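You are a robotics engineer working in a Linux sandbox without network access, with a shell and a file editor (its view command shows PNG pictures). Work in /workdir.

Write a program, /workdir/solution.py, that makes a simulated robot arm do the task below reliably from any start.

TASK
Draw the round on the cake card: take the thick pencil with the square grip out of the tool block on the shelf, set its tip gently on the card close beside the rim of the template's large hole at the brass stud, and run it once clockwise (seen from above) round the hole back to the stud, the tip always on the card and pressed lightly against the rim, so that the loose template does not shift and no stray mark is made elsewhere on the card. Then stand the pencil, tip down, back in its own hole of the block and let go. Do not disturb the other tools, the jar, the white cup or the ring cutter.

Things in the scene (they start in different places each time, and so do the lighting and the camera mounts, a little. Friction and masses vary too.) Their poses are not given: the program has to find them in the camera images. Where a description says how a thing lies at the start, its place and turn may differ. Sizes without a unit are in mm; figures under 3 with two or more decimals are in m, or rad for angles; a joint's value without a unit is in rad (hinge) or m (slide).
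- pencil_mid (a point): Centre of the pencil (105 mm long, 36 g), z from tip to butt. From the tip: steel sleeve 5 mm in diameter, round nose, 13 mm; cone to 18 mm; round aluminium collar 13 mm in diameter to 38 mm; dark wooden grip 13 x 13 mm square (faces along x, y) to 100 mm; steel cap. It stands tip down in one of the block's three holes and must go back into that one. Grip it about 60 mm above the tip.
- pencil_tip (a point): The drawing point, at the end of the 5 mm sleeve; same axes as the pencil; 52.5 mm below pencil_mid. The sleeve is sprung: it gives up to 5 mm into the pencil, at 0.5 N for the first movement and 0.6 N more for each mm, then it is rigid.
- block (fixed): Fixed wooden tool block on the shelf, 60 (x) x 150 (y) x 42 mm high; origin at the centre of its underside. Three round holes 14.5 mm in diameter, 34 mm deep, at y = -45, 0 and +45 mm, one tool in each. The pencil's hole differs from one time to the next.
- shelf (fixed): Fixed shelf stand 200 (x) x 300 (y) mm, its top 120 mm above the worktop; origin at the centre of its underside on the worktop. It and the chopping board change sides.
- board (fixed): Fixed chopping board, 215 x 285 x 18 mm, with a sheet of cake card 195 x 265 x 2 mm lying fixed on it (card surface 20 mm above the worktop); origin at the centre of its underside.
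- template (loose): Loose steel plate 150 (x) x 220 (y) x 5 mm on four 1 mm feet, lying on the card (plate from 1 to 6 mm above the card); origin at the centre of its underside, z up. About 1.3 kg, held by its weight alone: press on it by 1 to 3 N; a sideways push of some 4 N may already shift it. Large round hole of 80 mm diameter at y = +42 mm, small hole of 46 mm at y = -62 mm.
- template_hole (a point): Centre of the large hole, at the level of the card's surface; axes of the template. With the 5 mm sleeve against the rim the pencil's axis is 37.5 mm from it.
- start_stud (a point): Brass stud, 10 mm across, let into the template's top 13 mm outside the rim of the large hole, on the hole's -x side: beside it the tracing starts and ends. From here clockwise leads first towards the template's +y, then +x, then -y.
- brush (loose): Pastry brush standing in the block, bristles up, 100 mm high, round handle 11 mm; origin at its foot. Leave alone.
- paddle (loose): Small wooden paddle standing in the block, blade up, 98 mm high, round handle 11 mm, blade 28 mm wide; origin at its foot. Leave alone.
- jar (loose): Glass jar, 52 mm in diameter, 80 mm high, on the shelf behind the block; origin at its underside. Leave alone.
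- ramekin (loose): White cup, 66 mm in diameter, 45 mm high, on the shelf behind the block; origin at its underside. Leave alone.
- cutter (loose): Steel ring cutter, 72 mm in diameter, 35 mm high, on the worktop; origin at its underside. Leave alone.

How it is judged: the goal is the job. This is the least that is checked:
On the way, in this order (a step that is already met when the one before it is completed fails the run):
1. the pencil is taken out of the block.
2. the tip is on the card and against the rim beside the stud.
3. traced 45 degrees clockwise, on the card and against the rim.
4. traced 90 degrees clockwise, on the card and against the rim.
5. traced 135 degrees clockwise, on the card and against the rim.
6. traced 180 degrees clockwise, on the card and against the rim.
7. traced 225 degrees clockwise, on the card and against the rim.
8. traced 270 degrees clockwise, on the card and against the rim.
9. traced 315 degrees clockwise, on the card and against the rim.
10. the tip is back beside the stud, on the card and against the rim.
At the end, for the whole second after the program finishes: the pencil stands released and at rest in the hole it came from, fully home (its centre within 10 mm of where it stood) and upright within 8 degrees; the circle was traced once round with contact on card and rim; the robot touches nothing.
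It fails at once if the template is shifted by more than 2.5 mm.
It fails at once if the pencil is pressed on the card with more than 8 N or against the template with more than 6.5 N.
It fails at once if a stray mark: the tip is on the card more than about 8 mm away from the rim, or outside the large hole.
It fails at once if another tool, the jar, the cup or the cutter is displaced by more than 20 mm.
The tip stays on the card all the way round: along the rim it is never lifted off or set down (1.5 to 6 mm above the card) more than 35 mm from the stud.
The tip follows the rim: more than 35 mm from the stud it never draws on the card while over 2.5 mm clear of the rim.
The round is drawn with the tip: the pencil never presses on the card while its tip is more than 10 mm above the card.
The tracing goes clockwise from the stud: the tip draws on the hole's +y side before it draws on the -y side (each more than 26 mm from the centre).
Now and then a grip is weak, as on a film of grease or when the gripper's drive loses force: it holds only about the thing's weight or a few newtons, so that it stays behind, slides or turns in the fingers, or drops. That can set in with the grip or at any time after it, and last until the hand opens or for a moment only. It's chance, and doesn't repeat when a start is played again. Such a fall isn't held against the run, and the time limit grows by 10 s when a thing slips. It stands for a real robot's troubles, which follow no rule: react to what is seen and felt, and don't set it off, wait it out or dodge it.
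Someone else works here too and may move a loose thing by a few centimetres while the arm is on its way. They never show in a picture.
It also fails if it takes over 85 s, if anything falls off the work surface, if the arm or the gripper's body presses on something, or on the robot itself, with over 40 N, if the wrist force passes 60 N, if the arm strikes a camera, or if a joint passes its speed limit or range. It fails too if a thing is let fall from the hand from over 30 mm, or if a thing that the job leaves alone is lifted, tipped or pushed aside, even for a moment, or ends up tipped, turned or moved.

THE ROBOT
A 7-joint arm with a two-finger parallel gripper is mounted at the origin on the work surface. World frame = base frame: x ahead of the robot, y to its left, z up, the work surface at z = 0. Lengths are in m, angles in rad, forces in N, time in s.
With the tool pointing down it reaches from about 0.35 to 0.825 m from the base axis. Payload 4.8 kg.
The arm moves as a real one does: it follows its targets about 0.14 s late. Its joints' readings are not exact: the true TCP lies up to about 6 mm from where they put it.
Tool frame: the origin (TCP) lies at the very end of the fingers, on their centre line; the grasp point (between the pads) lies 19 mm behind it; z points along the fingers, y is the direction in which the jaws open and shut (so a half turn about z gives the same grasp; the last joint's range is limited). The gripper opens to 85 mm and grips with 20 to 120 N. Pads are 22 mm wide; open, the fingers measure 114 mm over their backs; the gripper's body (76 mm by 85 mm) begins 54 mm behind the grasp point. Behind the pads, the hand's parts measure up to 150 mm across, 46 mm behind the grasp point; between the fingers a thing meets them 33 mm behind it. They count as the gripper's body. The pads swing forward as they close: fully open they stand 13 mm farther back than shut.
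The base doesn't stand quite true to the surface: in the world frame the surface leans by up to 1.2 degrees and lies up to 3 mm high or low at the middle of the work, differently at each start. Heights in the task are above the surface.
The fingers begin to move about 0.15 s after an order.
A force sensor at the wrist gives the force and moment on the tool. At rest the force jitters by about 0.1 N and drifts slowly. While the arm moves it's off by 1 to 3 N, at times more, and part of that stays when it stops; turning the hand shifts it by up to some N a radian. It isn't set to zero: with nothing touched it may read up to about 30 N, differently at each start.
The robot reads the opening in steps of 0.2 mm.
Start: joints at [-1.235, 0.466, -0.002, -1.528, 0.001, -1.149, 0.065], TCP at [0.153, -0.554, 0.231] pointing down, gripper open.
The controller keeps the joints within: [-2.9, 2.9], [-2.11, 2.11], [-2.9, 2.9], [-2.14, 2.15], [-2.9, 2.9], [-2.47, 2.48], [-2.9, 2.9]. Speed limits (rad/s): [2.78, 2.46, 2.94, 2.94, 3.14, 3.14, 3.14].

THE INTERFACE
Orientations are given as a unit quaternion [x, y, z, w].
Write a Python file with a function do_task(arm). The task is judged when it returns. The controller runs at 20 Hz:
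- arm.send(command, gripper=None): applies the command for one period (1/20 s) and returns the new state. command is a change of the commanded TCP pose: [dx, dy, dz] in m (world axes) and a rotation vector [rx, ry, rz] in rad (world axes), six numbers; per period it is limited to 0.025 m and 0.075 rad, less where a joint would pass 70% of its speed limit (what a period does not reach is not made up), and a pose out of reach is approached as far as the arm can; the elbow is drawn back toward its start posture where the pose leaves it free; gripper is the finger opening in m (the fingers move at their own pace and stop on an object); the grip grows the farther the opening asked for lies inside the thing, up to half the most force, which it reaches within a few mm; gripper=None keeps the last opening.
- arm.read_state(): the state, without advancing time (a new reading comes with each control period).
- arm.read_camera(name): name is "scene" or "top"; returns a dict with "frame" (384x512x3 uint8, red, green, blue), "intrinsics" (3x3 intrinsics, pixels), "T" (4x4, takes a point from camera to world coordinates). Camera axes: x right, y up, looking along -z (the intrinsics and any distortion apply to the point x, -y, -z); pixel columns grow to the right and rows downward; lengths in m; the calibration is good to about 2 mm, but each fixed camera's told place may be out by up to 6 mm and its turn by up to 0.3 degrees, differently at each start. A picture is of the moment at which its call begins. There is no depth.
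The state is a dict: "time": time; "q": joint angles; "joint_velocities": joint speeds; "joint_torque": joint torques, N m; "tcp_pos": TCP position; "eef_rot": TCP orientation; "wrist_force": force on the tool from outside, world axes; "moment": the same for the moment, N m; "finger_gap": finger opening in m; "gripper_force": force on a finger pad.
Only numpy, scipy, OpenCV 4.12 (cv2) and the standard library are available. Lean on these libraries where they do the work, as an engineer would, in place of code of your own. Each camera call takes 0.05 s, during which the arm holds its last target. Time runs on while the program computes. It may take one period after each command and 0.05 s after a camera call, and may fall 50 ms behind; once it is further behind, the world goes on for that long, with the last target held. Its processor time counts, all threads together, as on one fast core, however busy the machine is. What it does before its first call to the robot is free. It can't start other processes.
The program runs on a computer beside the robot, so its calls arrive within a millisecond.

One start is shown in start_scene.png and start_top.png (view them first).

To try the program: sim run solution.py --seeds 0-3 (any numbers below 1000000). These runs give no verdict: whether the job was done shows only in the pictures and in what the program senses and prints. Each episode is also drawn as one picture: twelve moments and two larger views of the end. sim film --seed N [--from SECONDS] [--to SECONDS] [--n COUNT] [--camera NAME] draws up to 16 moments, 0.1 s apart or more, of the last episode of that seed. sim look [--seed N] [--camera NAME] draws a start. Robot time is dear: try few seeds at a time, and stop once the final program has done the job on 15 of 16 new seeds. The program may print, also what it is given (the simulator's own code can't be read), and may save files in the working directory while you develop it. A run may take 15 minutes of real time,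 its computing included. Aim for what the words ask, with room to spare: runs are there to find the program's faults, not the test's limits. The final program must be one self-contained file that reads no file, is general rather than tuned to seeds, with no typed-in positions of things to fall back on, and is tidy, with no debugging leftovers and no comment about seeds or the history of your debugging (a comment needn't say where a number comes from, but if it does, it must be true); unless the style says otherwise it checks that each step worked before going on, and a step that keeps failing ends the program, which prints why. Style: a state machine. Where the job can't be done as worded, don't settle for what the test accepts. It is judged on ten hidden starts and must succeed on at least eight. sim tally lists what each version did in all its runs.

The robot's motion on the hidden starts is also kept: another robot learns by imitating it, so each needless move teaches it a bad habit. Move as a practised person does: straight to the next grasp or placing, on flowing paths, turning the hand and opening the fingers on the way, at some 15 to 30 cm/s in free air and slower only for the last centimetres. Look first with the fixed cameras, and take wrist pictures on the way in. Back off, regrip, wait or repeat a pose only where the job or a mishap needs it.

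View /workdir/start_scene.png

View /workdir/start_top.png

```bash
cd /workdir; ls -la; sim --help; sim run --help; sim look --help; nproc; python3 -c "import matplotlib, PIL; print('ok')"
```

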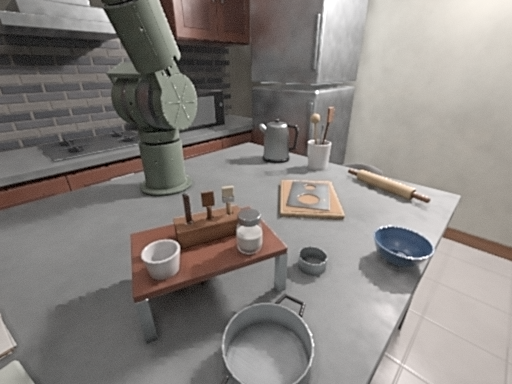

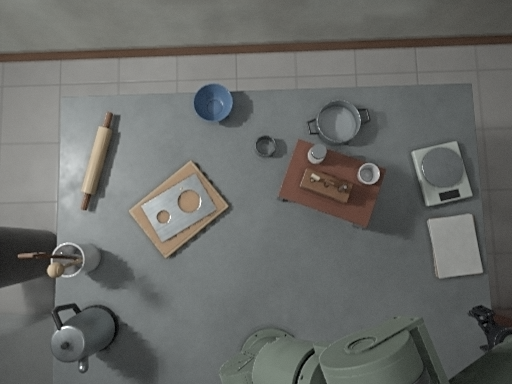

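```text
total 528
drwxr-xr-x  3 agent agent   4096 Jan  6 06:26 .
drwxr-xr-x 23 root  root    4096 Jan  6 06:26 ..
drwxr-xr-x  2 agent agent   4096 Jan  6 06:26 pics
-rw-r--r--  1 agent agent 276212 Jan  1  1970 start_scene.png
-rw-r--r--  1 agent agent 245966 Jan  1  1970 start_top.png
usage: sim [-h] {run,look,film,tally} ...

positional arguments:
  {run,look,film,tally}

options:
  -h, --help            show this help message and exit
usage: sim run [-h] [--seeds SEEDS] [--film] program

positional arguments:
  program

options:
  -h, --help     show this help message and exit
  --seeds SEEDS
  --film
usage: sim look [-h] [--seed SEED] [--camera CAMERA]

options:
  -h, --help       show this help message and exit
  --seed SEED
  --camera CAMERA
4
Traceback (most recent call last):
  File "<string>", line 1, in <module>
    import matplotlib, PIL; print('ok')
    ^^^^^^^^^^^^^^^^^^^^^^
ModuleNotFoundError: No module named 'matplotlib'
```

```bash
cd /workdir; mkdir -p data; cat > grab.py <<'E'
import numpy as np, pickle, glob, time
def do_task(arm):
    n=len(glob.glob('/workdir/data/s*.pkl'))
    d={c:[arm.read_camera(c) for _ in range(3)] for c in ('scene','top')}
    d['state']=arm.read_state()
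    pickle.dump(d,open('/workdir/data/s%03d.pkl'%n,'wb'))
    np.set_printoptions(precision=4,suppress=True)
    print(n)
    if n<2:
        for c in ('scene','top'):
            print({k:v for k,v in d[c][0].items() if k!='frame'})
        print(d['state'])
E
time sim run grab.py --seeds 0-1; ls data pics; sim look --seed 1; sim tally
```

```text
seed 0: ran (1.6 s)
  peaks (forces smoothed over 0.04 s; joint_speed as a share of its limit): {'wrist_N': 0.03, 'joint_speed': 0.0}
  printed:
    0
    {'intrinsics': array([[254.7926,   0.    , 256.3553],
           [  0.    , 254.7926, 189.6914],
           [  0.    ,   0.    ,   1.    ]]), 'T': array([[ 0.737 , -0.3354,  0.5868,  0.977 ],
           [ 0.6758,  0.3538, -0.6466, -0.4533],
           [ 0.0092,  0.8731,  0.4874,  0.4851],
           [ 0.    ,  0.    ,  0.    ,  1.    ]])}
    {'intrinsics': array([[376.4679,   0.    , 253.3513],
           [  0.    , 376.4679, 193.0009],
           [  0.    ,   0.    ,   1.    ]]), 'T': array([[-0.0073,  0.9937, -0.1116,  0.4175],
           [-0.9999, -0.0083, -0.0084,  0.0042],
           [-0.0093,  0.1115,  0.9937,  1.3257],
           [ 0.    ,  0.    ,  0.    ,  1.    ]])}
    {'time': 0.3, 'q': array([-1.2346,  0.4662, -0.0015, -1.5282,  0.0009, -1.1487,  0.0646]), 'joint_velocities': array([-0.0005,  0.0009, -0.0003, -0.0005, -0.0003, -0.    ,  0.0001]), 'joint_torque': array([ -0.4619, -73.0009,  -4.6083,  27.5543,  -1.2442,   0.0649,
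            -0.0135]), 'tcp_pos': array([ 0.1532, -0.5537,  0.2306]), 'eef_rot': array([ 0.7958, -0.6055, -0.0006, -0.0005]), 'wrist_force': array([  9.2628,  18.2759, -30.6097]), 'moment': array([ 0.6295, -0.0168,  0.1581]), 'gripper_force': 0.0, 'finger_gap': 0.08549799999999999}
seed 1: ran (1.6 s)
  peaks (forces smoothed over 0.04 s; joint_speed as a share of its limit): {'wrist_N': 0.04, 'joint_speed': 0.0}
  printed:
    0
    {'intrinsics': array([[254.7926,   0.    , 256.3553],
           [  0.    , 254.7926, 189.6914],
           [  0.    ,   0.    ,   1.    ]]), 'T': array([[ 0.7526, -0.2843,  0.5939,  0.987 ],
           [ 0.6584,  0.3317, -0.6756, -0.4688],
           [-0.005 ,  0.8995,  0.4368,  0.4426],
           [ 0.    ,  0.    ,  0.    ,  1.    ]])}
    {'intrinsics': array([[376.4679,   0.    , 253.3513],
           [  0.    , 376.4679, 193.0009],
           [  0.    ,   0.    ,   1.    ]]), 'T': array([[-0.0201,  0.9944, -0.1042,  0.4218],
           [-0.9998, -0.0202,  0.0002,  0.031 ],
           [-0.0019,  0.1042,  0.9946,  1.3463],
           [ 0.    ,  0.    ,  0.    ,  1.    ]])}
    {'time': 0.3, 'q': array([-1.2346,  0.4662, -0.0015, -1.5282,  0.0009, -1.1487,  0.0646]), 'joint_velocities': array([-0.0006, -0.0002, -0.0004, -0.0006,  0.0003,  0.0012, -0.0004]), 'joint_torque': array([  1.1252, -73.4651,  -4.0595,  41.5745,  -1.1955,   0.0168,
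             0.0056]), 'tcp_pos': array([ 0.1532, -0.5537,  0.2306]), 'eef_rot': array([ 0.7958, -0.6055, -0.0006, -0.0005]), 'wrist_force': array([  2.7676, -17.2028,  -7.8539]), 'moment': array([ 0.0434, -0.0243,  0.0582]), 'gripper_force': 0.0, 'finger_gap': 0.08549799999999999}
2 run
data:
s000.pkl

pics:
picture: /workdir/pics/look_1.png
version 1, grab.py: 2 runs, on seeds 0-1; peak wrist force 0 N, highest fall 0 mm, largest shift of a thing to be left alone 0 mm
The program as it stands hasn't run.

real	0m4.130s
user	0m0.037s
sys	0m0.004s
```

```bash
cd /workdir; rm data/*; cat > grab.py <<'E'
import numpy as np, pickle, glob, time
def do_task(arm):
    d={c:[arm.read_camera(c) for _ in range(2)] for c in ('scene','top')}
    d['state']=arm.read_state()
    n='%08d'%int(abs(d['top'][0]['T'][0,3]*1e8))
    pickle.dump(d,open('data/s%s.pkl'%n,'wb'))
    print(n)
E
sim run grab.py --seeds 0-15 > grab.log; python3 - <<'E'
import re,os
t=open('/workdir/grab.log').read()
for s,n in re.findall(r'seed (\d+):.*?printed:\s+(\d+)',t,re.S):
    os.rename(f'/workdir/data/s{n}.pkl',f'/workdir/data/seed{s}.pkl')
E
ls data; cat > mont.py <<'E'
import pickle,cv2,numpy as np
for c in ('top','scene'):
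    ims=[pickle.load(open(f'data/seed{i}.pkl','rb'))[c][0]['frame'][:,:,::-1] for i in range(16)]
    cv2.imwrite(f'pics/m_{c}.png',np.vstack([np.hstack(ims[r*4:r*4+4]) for r in range(4)]))
d=pickle.load(open('data/seed0.pkl','rb'))
print((d['top'][0]['frame'].astype(float)-d['top'][1]['frame']).std())
E
python3 mont.py
```

View /workdir/pics/m_top.png

View /workdir/pics/m_scene.png

```text
seed0.pkl
seed1.pkl
seed10.pkl
seed11.pkl
seed12.pkl
seed13.pkl
seed14.pkl
seed15.pkl
seed2.pkl
seed3.pkl
seed4.pkl
seed5.pkl
seed6.pkl
seed7.pkl
seed8.pkl
seed9.pkl
2.145622348815914
```

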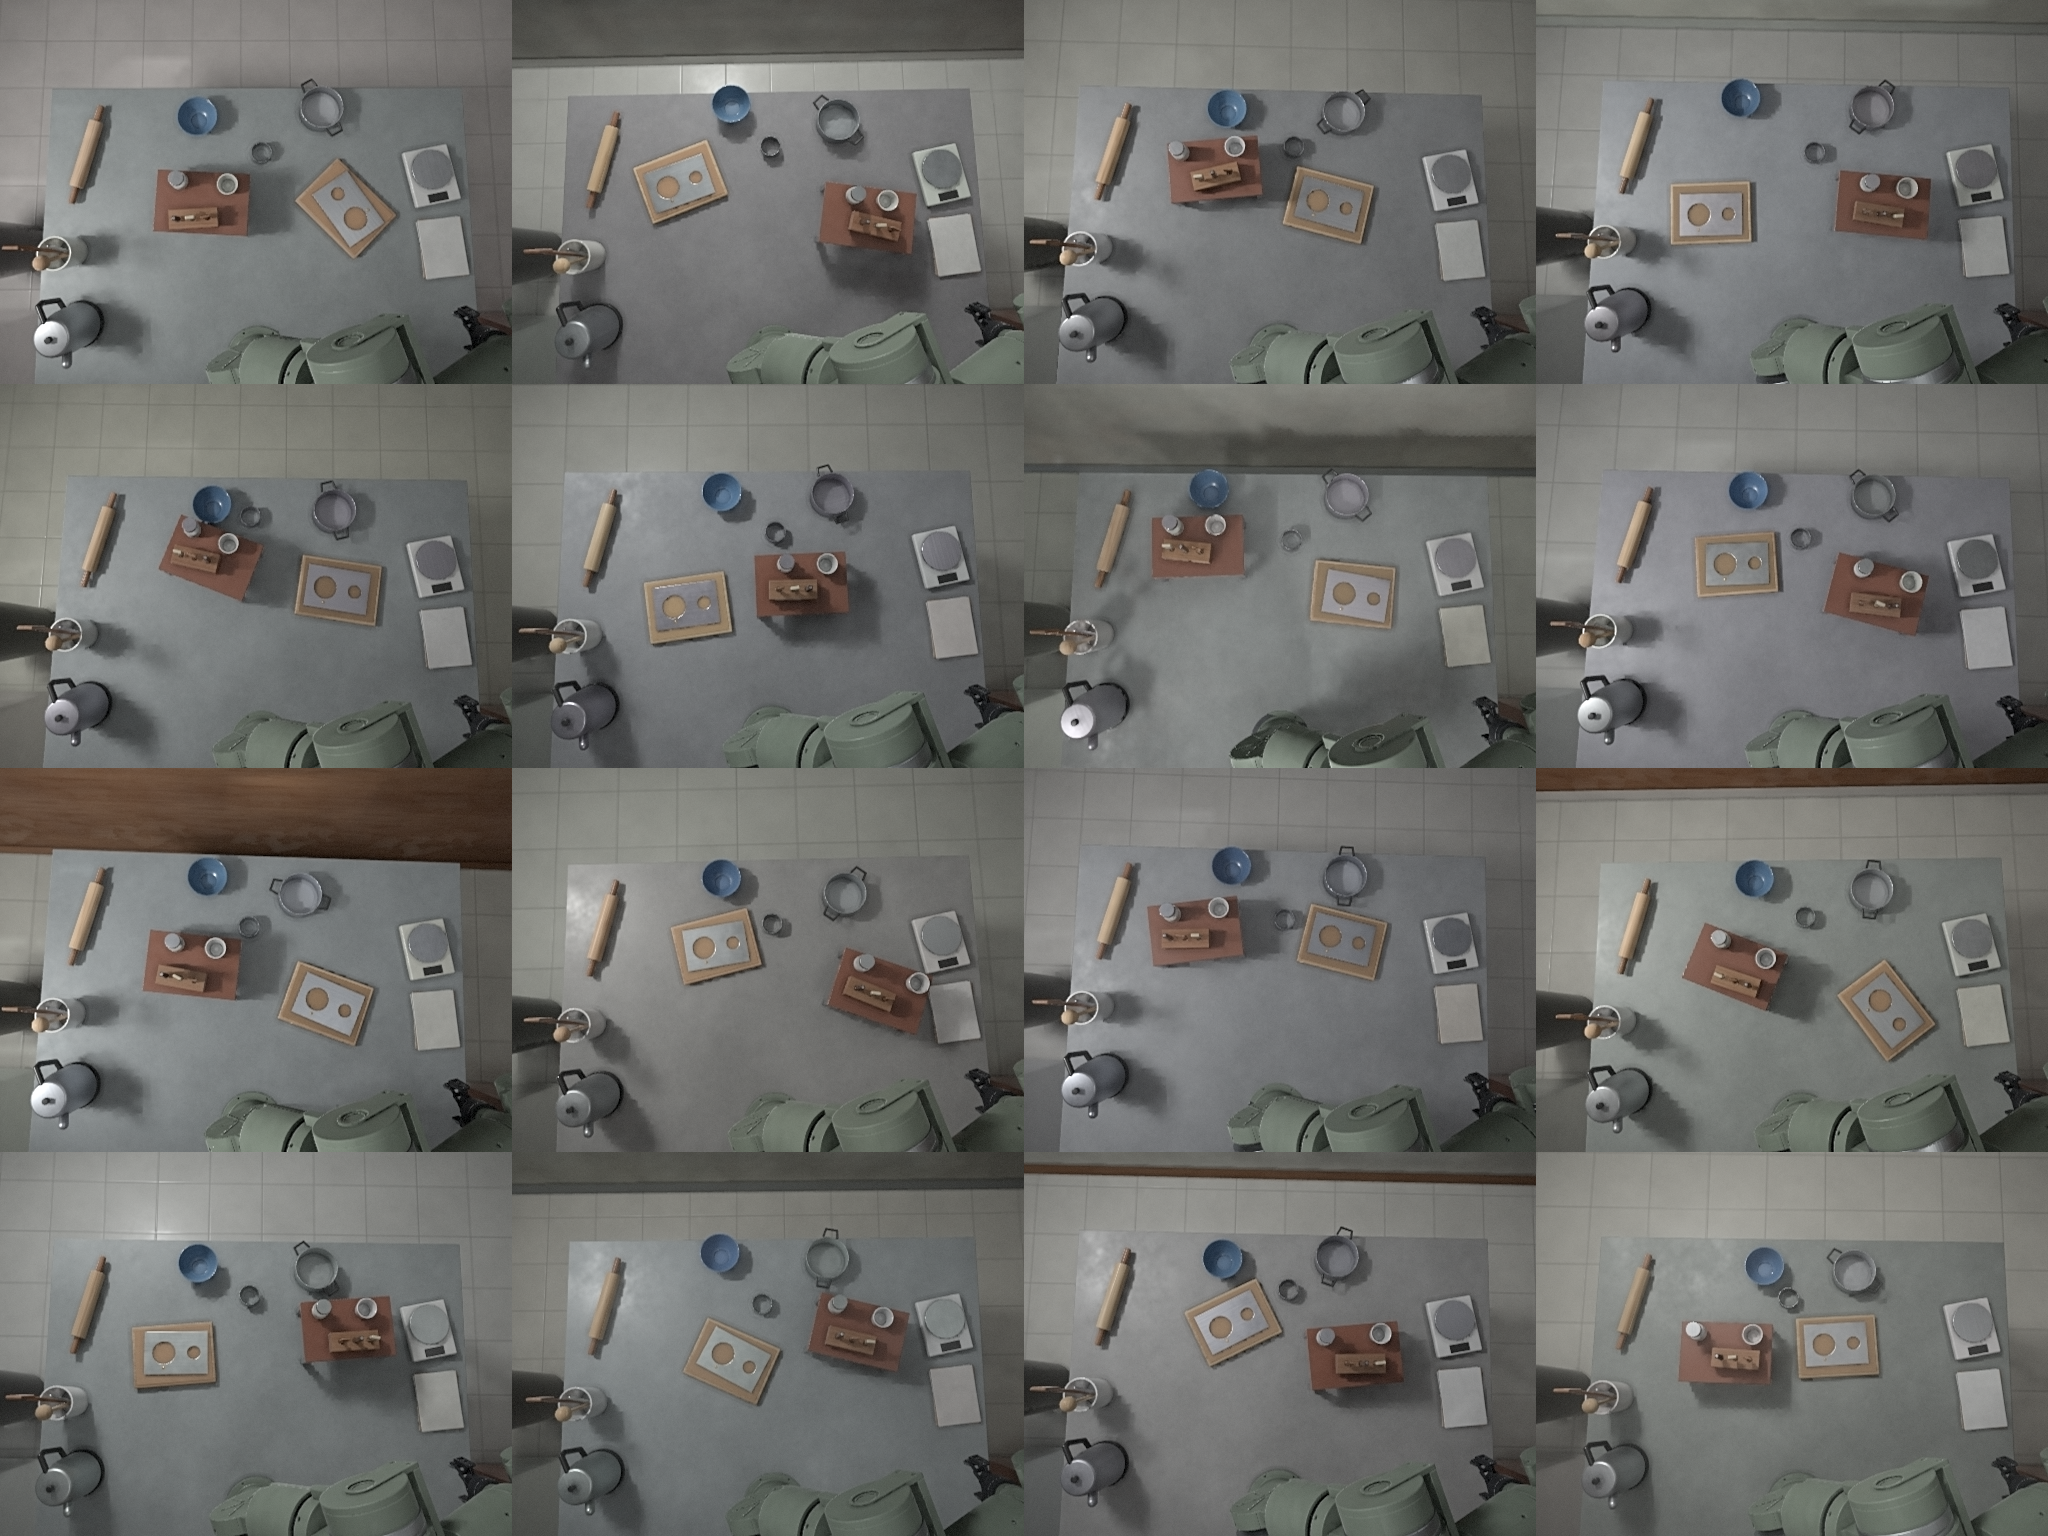

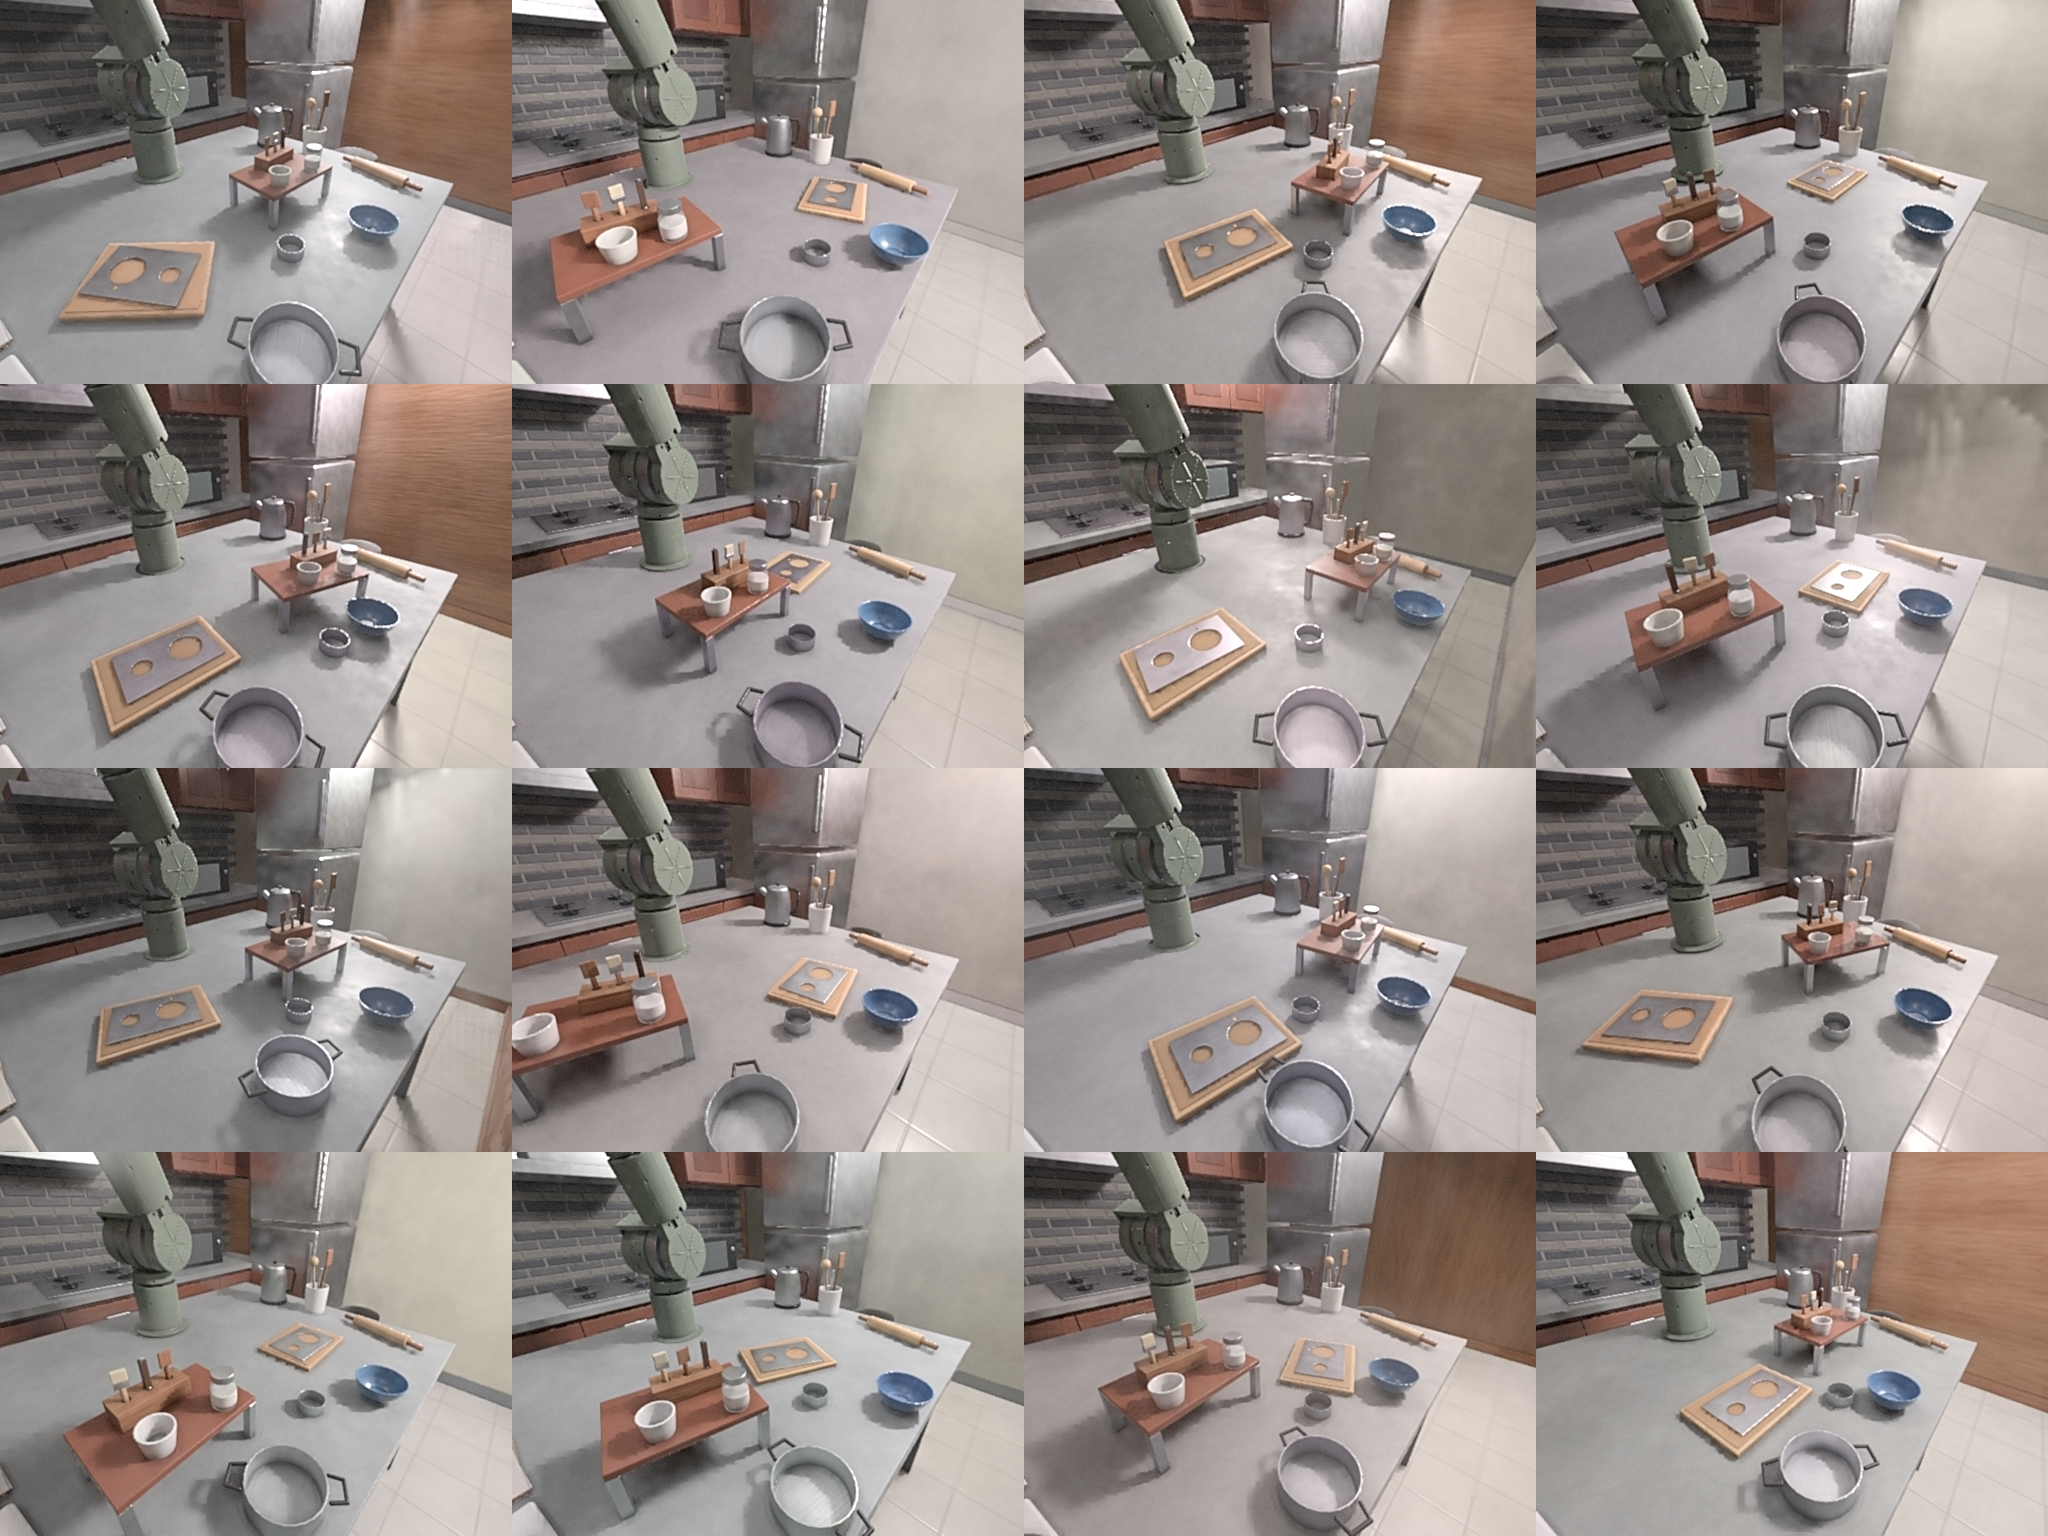

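```bash
cd /workdir; cat > zoom.py <<'E'
import pickle,cv2,numpy as np
top=[(193,217),(363,226),(191,177),(342,214),(196,177),(281,205),(162,168),(340,220),(181,209),(357,226),(162,170),(201,213),(355,190),(339,188),(336,212),(199,207)]
sc=[(274,152),(108,212),(308,160),(152,198),(312,165),(216,180),(330,160),(156,196),(292,160),(104,215),(315,148),(284,152),(146,235),(174,222),(146,200),(275,158)]
for c,pts,h in (('top',top,36),('scene',sc,50)):
    ims=[]
    for i,(u,v) in enumerate(pts):
        d=pickle.load(open(f'data/seed{i}.pkl','rb'))[c]
        f=((d[0]['frame'].astype(float)+d[1]['frame'])/2).astype(np.uint8)[:,:,::-1]
        ims.append(cv2.resize(f[v-h*3//4:v+h*3//4,u-h:u+h],(480,360),interpolation=cv2.INTER_CUBIC))
    cv2.imwrite(f'pics/z_{c}.png',np.vstack([np.hstack(ims[r*4:r*4+4]) for r in range(4)]))
E
python3 zoom.py
```

View /workdir/pics/z_top.png

View /workdir/pics/z_scene.png

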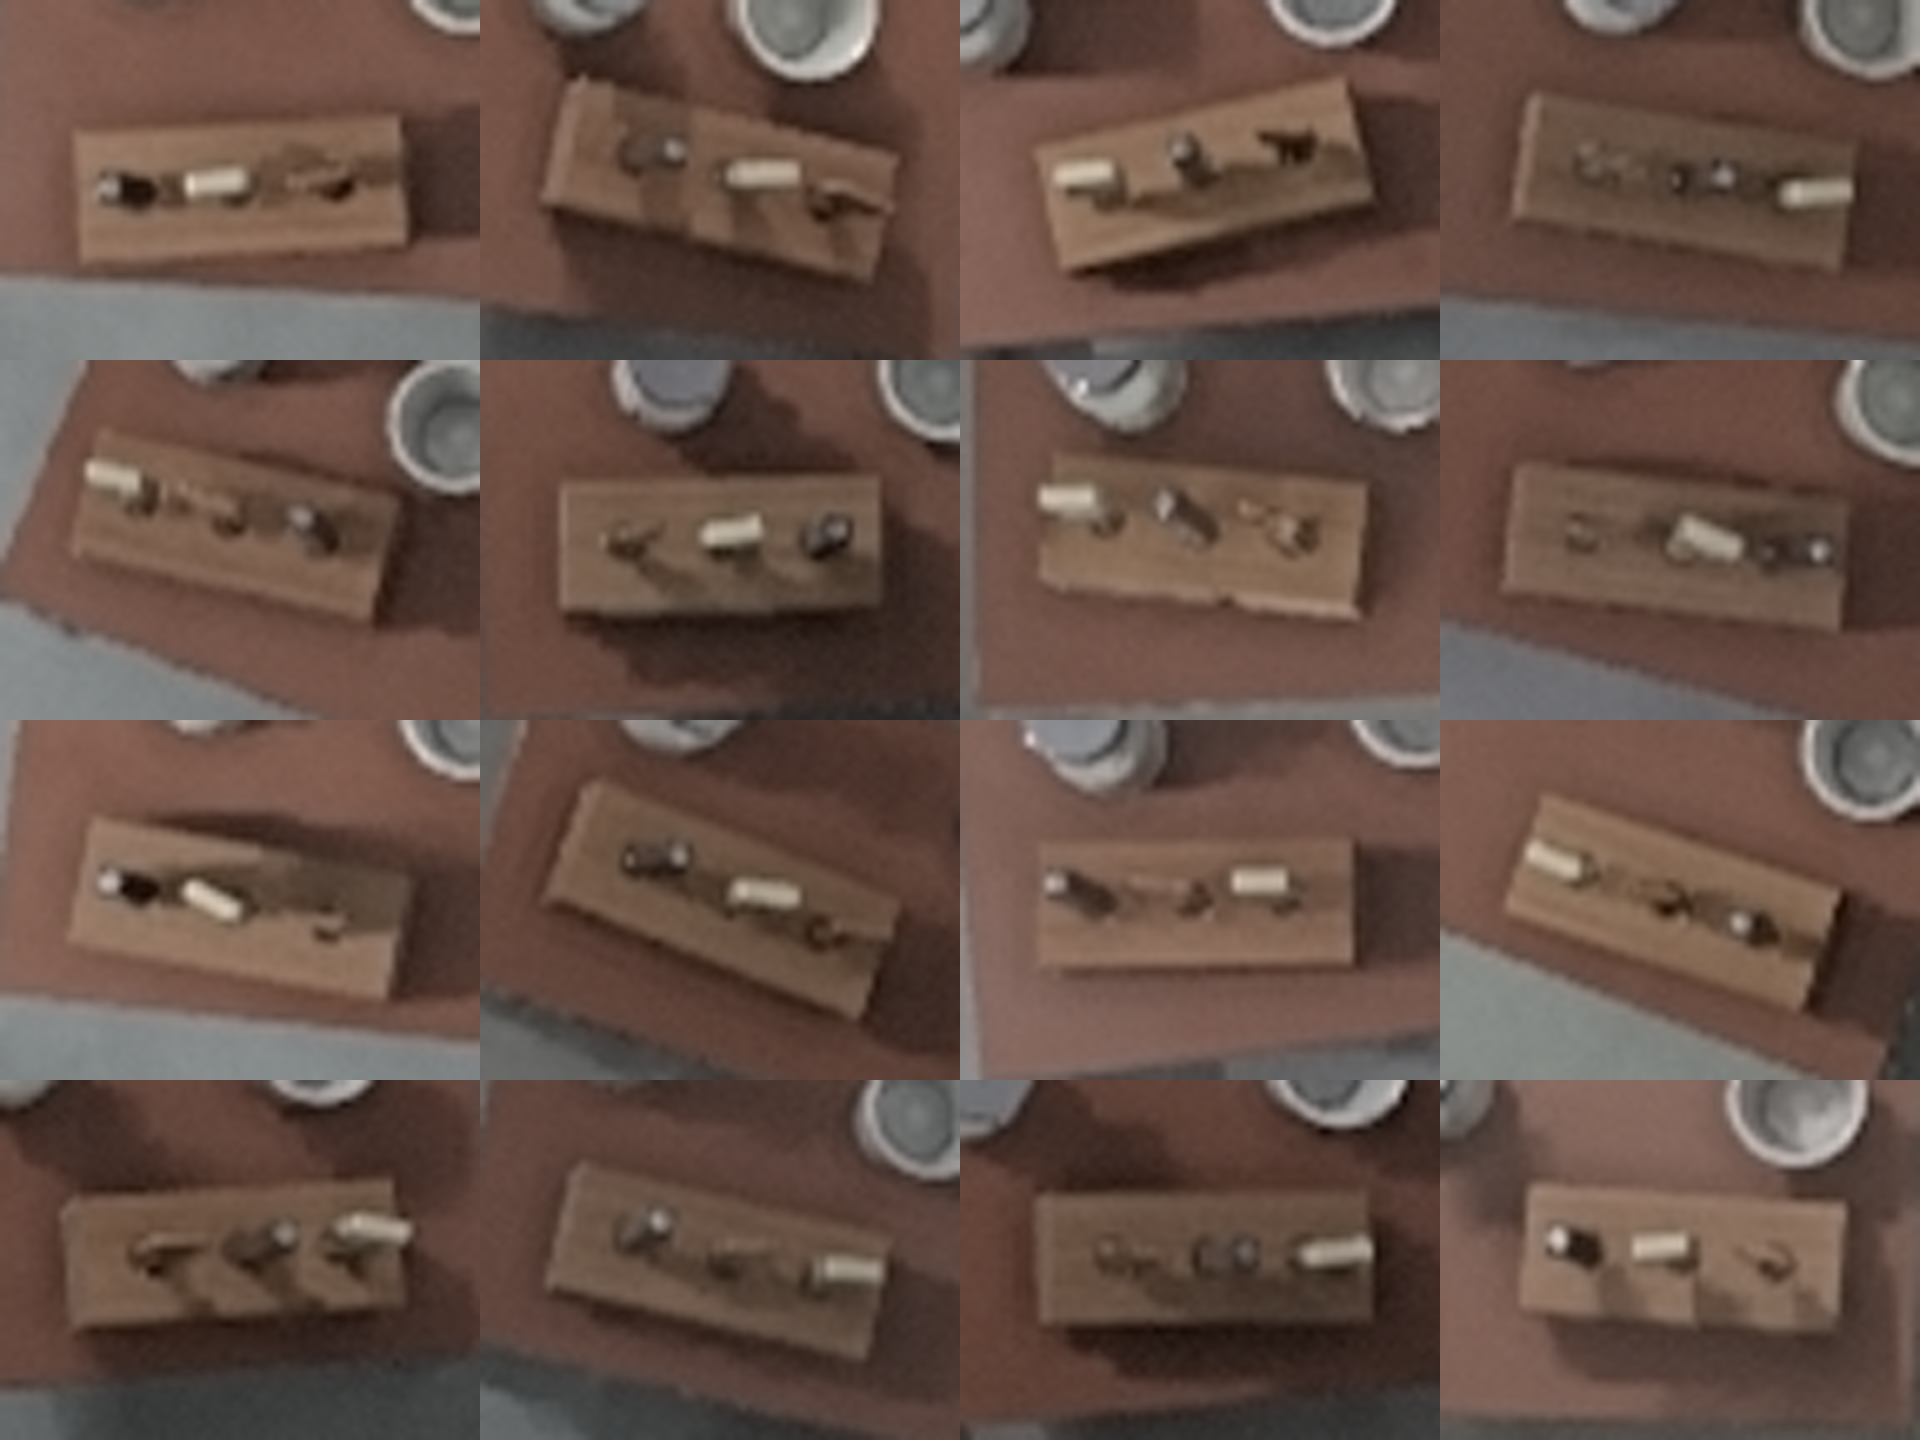

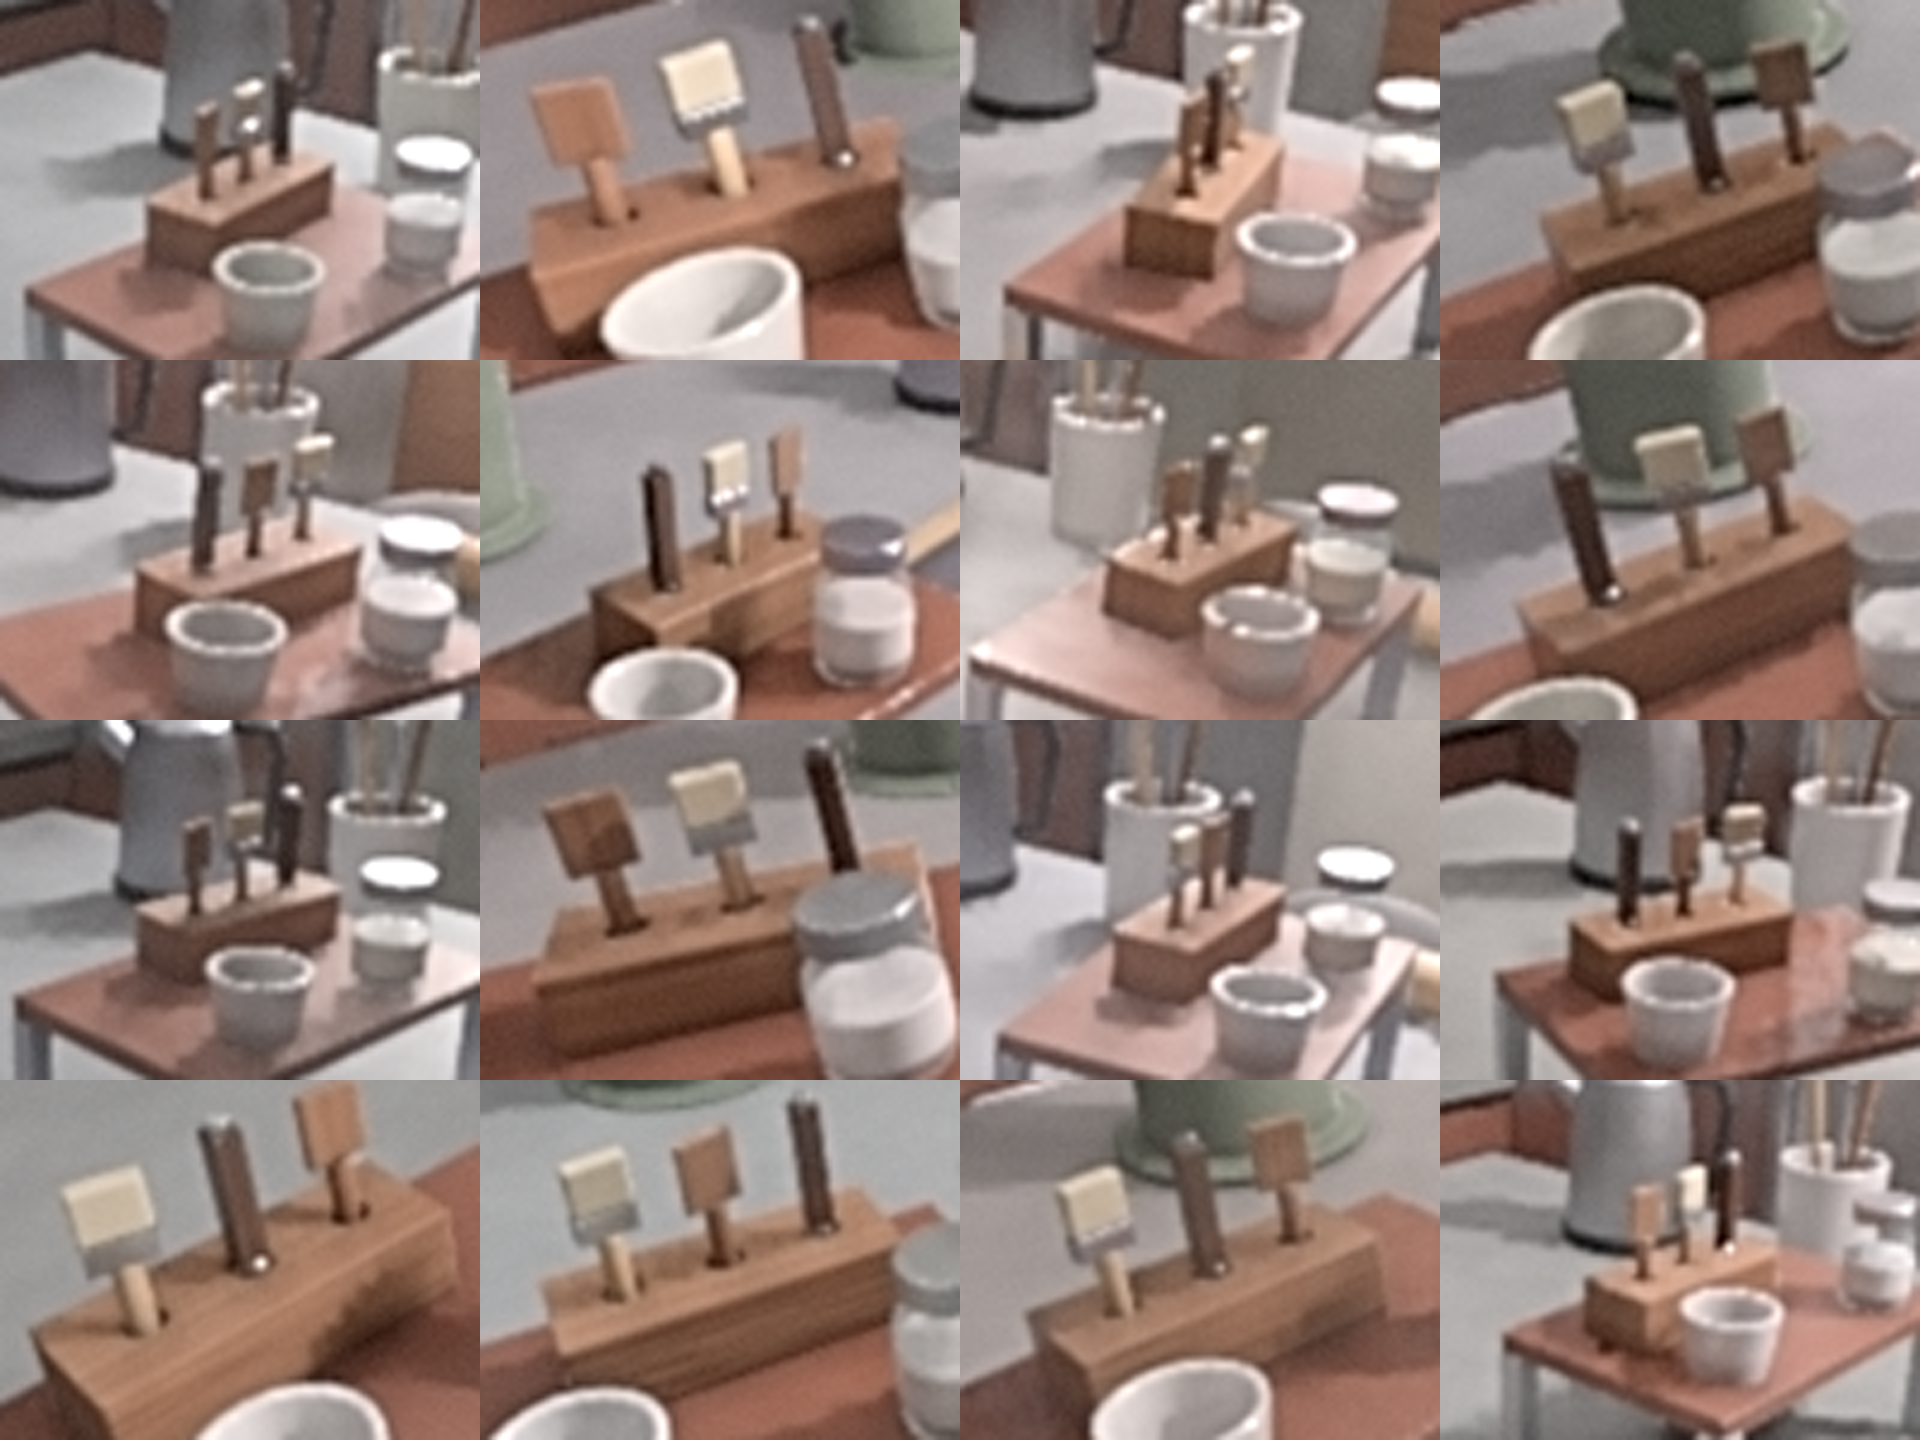

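```bash
cd /workdir; cat > hue.py <<'E'
import pickle,cv2,numpy as np
rows=[]
for i in (0,6,14,15):
    d=pickle.load(open(f'data/seed{i}.pkl','rb'))['top']
    f=((d[0]['frame'].astype(float)+d[1]['frame'])/2)[110:270,120:420]+4
    L=np.log(f)
    rg=L[...,0]-L[...,1]; gb=L[...,1]-L[...,2]
    g=lambda x:np.repeat(np.clip(x,0,255)[...,None],3,2)
    rows.append(np.hstack([f[...,::-1],g(rg*350+40),g(gb*400+40)]))
cv2.imwrite('pics/h.png',cv2.resize(np.vstack(rows).clip(0,255).astype(np.uint8),None,fx=2.2,fy=2.2,interpolation=cv2.INTER_NEAREST))
E
python3 hue.py
```

View /workdir/pics/h.png

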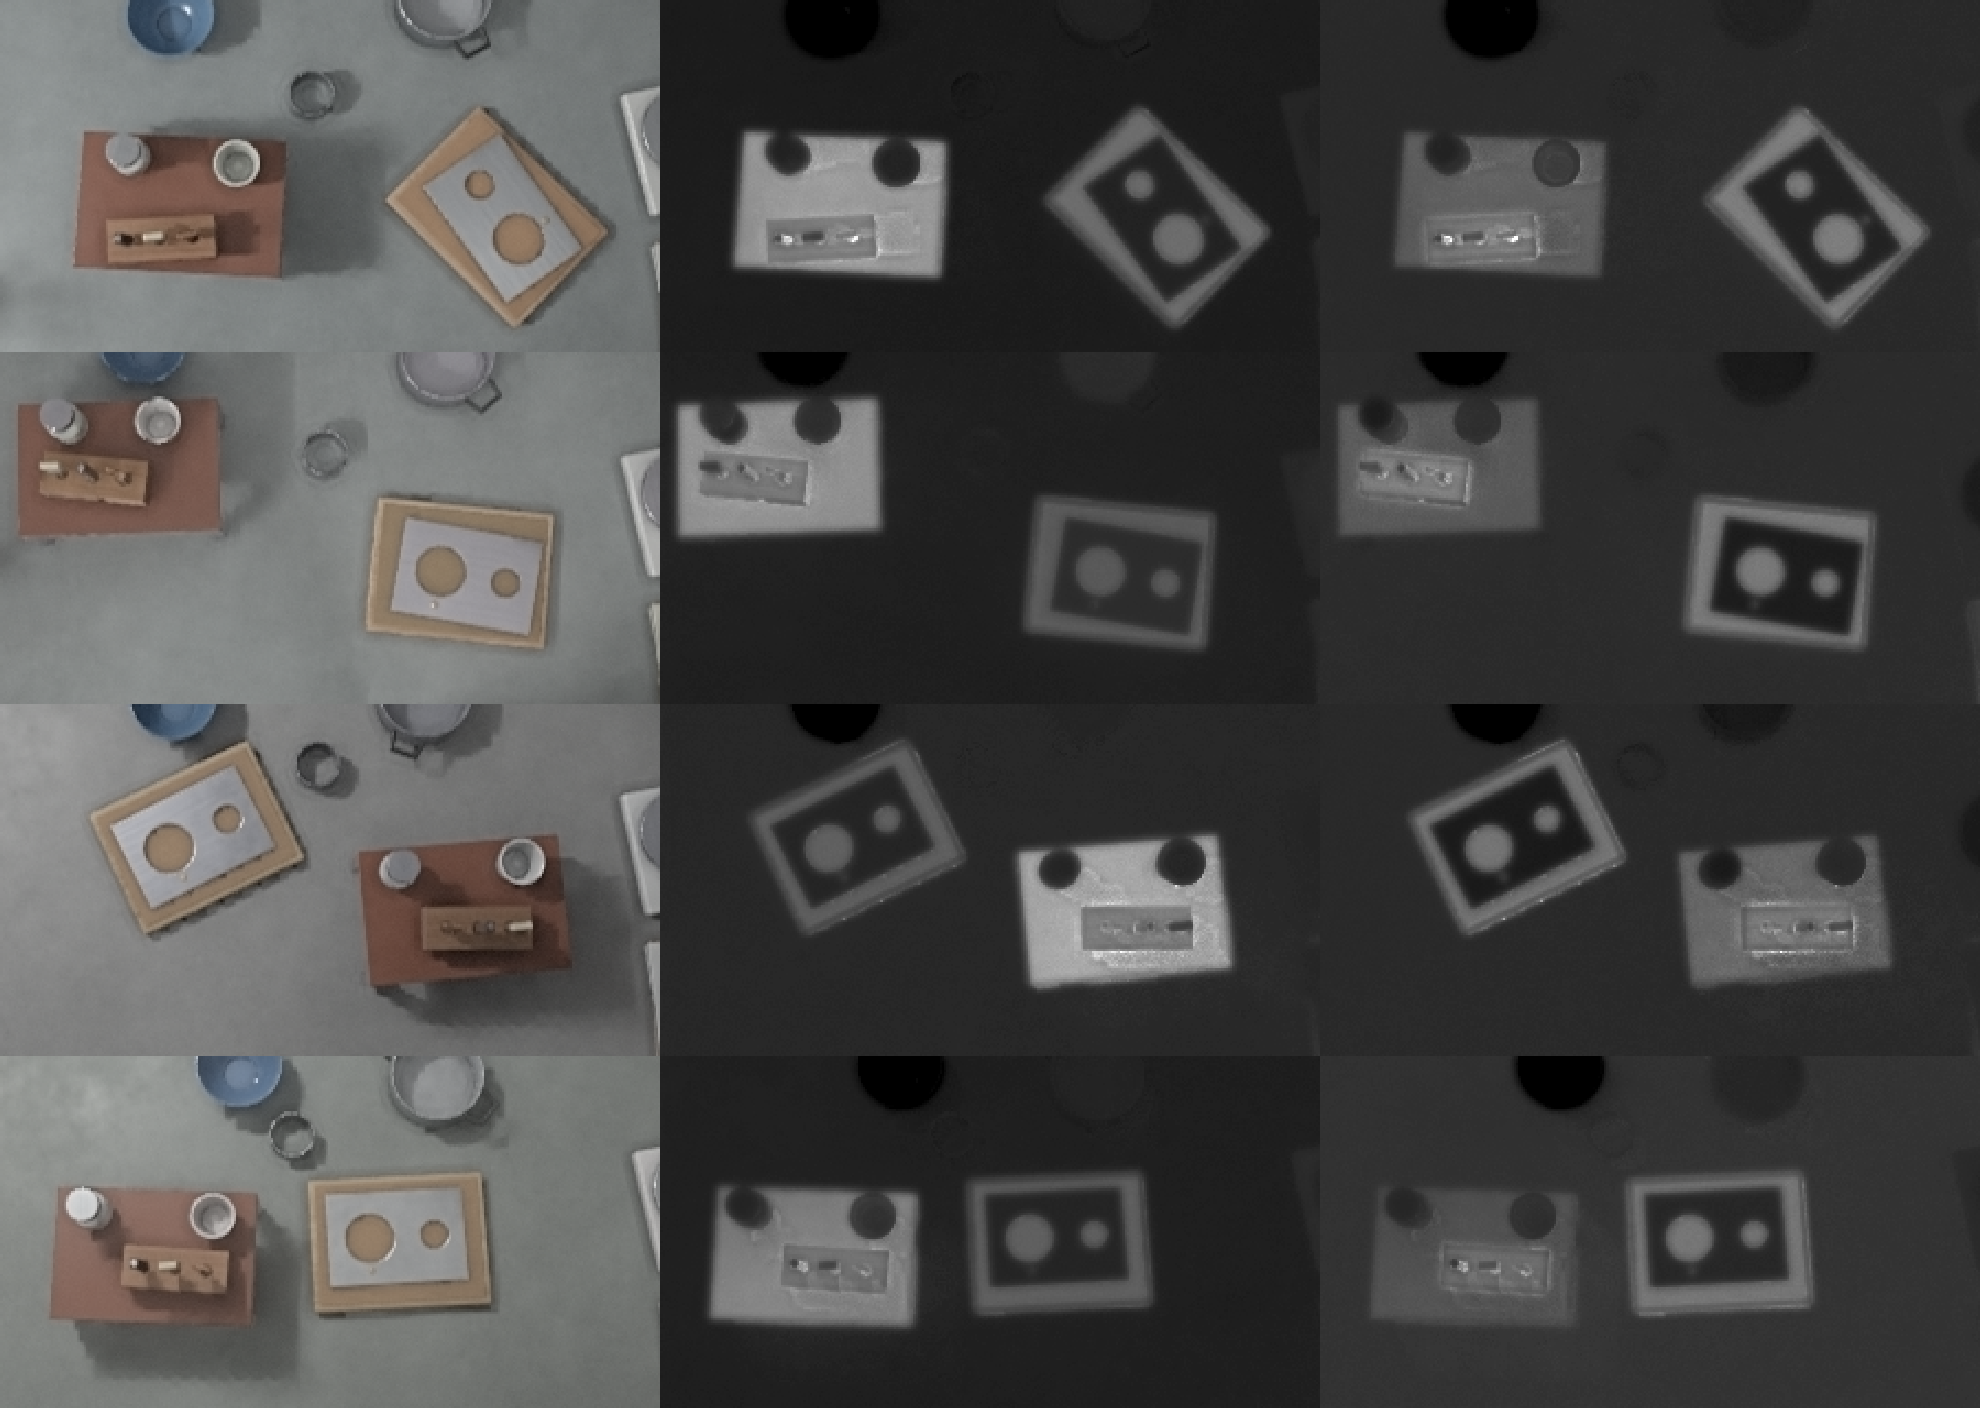

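```bash
cd /workdir; cat > vis.py <<'E'
import numpy as np, cv2
from scipy.spatial.transform import Rotation as Rot
class View:
    def __init__(s, shot):
        s.img=shot['frame'].astype(np.float32); s.K=shot['intrinsics']; s.T=shot['T']
        s.pos=s.T[:3,3]; s.R=s.T[:3,:3]*[1,-1,-1]
    def project(s,p):
        c=(np.asarray(p)-s.pos)@s.R
        return c[...,:2]/c[...,2:]*[s.K[0,0],s.K[1,1]]+s.K[:2,2]
    def ray(s,uv):
        uv=np.asarray(uv,float)
        d=np.concatenate([(uv-s.K[:2,2])/[s.K[0,0],s.K[1,1]],np.ones(uv.shape[:-1]+(1,))],-1)
        return d@s.R.T
    def on_plane(s,uv,z):
        d=s.ray(uv); return s.pos+d*((z-s.pos[2])/d[...,2:])
def chroma(v):
    uv=v.project([[x,y,0] for x in np.linspace(.25,.8,20) for y in np.linspace(-.5,.5,30)]).astype(int)
    uv=uv.clip(0,[511,383])
    px=v.img[uv[:,1],uv[:,0]]
    g=np.median(px/px.mean(1,keepdims=True),0)
    im=v.img/g.astype(np.float32)
    return im[...,0]-im[...,1], im[...,1]-im[...,2], im.mean(2)
def rough(v):
    a,b,l=chroma(v)
    hue=np.degrees(np.arctan2(b,a)); sat=np.hypot(a,b)
    yy,xx=np.mgrid[:384,:512]; P=v.on_plane(np.stack([xx,yy],-1),0.05)
    area=(P[...,0]>.25)&(P[...,0]<.88)&(abs(P[...,1])<.55)
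    m=(area&(sat>12)&(hue>-10)&(hue<26)).astype(np.uint8)
    n,lab,st,_=cv2.connectedComponentsWithStats(m)
    k=1+st[1:,4].argmax()
    hull=np.zeros_like(m); cv2.fillConvexPoly(hull,cv2.convexHull(cv2.findNonZero((lab==k).astype(np.uint8))),1)
    h0=np.median(hue[lab==k])
    m=((hull>0)&(sat>10)&(hue>h0+11)).astype(np.uint8)
    m=cv2.morphologyEx(m,cv2.MORPH_OPEN,np.ones((3,3)))
    n,lab,st,_=cv2.connectedComponentsWithStats(m); k=1+st[1:,4].argmax()
    (cx,cy),(w,h),ang=cv2.minAreaRect((P:=v.on_plane(cv2.findNonZero((lab==k).astype(np.uint8))[:,0],.162))[:,:2].astype(np.float32))
    if w>h: ang+=90;w,h=h,w
    ang=(ang+90)%180-90
    m=(area&(sat>22)&(hue>33)&(hue<75)&(hull==0)).astype(np.uint8)
    n,lab,st,ce=cv2.connectedComponentsWithStats(m)
    holes=[(st[i,4],v.on_plane(ce[i],.023)) for i in range(1,n) if 80<st[i,4]<600 and st[i,4]/st[i,2]/st[i,3]>.65]
    holes.sort(key=lambda x:-x[0])
    return (cx,cy,ang,w,h,h0),holes
if __name__=='__main__':
    import pickle
    np.set_printoptions(precision=4,suppress=True)
    for i in range(16):
        d=pickle.load(open(f'data/seed{i}.pkl','rb'))
        b,h=rough(View(d['top'][0])); print(i,np.array(b),h)
E
python3 vis.py
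```

```text
0 [ 0.4731  0.2009  3.0147  0.0485  0.1363 16.7664] [(np.int32(344), array([ 0.4741, -0.3343,  0.023 ])), (np.int32(84), array([ 0.5599, -0.2766,  0.023 ]))]
1 [ 0.4377 -0.3279 -1.155   0.025   0.0474 20.4297] [(np.int32(318), array([0.5887, 0.3769, 0.023 ]))]
2 [ 0.6012  0.2142 14.1099  0.0651  0.1521 17.8783] [(np.int32(293), array([ 0.5428, -0.1268,  0.023 ]))]
3 [ 0.4665 -0.2415 -7.8749  0.0541  0.1528 19.9536] [(np.int32(312), array([0.458 , 0.3598, 0.023 ]))]
4 [ 0.6283  0.2763  0.5815  0.0326  0.0357 17.4624] [(np.int32(258), array([ 0.5334, -0.2167,  0.023 ]))]
5 [ 0.4957 -0.0682 -0.9284  0.0594  0.1437 19.5592] [(np.int32(344), array([0.4538, 0.3374, 0.023 ])), (np.int32(85), array([0.466 , 0.2344, 0.023 ]))]
6 [ 0.634   0.3025 -4.5211  0.0611  0.1547 15.9152] [(np.int32(281), array([ 0.5119, -0.2194,  0.023 ]))]
7 [ 0.4627 -0.2311 -5.5115  0.0563  0.1483 20.3303] [(np.int32(295), array([0.6003, 0.27  , 0.023 ]))]
8 [ 0.4881  0.2351 -9.6397  0.0494  0.1393 18.3755] [(np.int32(314), array([ 0.4324, -0.2183,  0.023 ]))]
9 [  0.4445  -0.3008 -22.8512   0.0585   0.151   17.3764] [(np.int32(282), array([0.6255, 0.2404, 0.023 ]))]
10 [  0.5949   0.2765 -88.6057   0.0449   0.045   18.4879] [(np.int32(249), array([ 0.6307, -0.1732,  0.023 ]))]
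11 [  0.48     0.2074 -18.6418   0.0567   0.1489  14.5564] [(np.int32(302), array([ 0.4174, -0.2773,  0.023 ]))]
12 [ 0.56   -0.3019  4.2478  0.0537  0.1538 16.668 ] [(np.int32(316), array([0.5321, 0.332 , 0.023 ]))]
13 [  0.5588  -0.2451 -13.5276   0.0543   0.1489  16.5299] [(np.int32(278), array([0.5299, 0.1799, 0.023 ]))]
14 [ 0.4734 -0.2457  1.3159  0.0565  0.1519 18.1277] [(np.int32(265), array([0.5944, 0.2214, 0.023 ]))]
15 [ 0.4869  0.2098 -1.2829  0.0514  0.1396 13.3873] [(np.int32(271), array([ 0.552 , -0.0783,  0.023 ]))]
```

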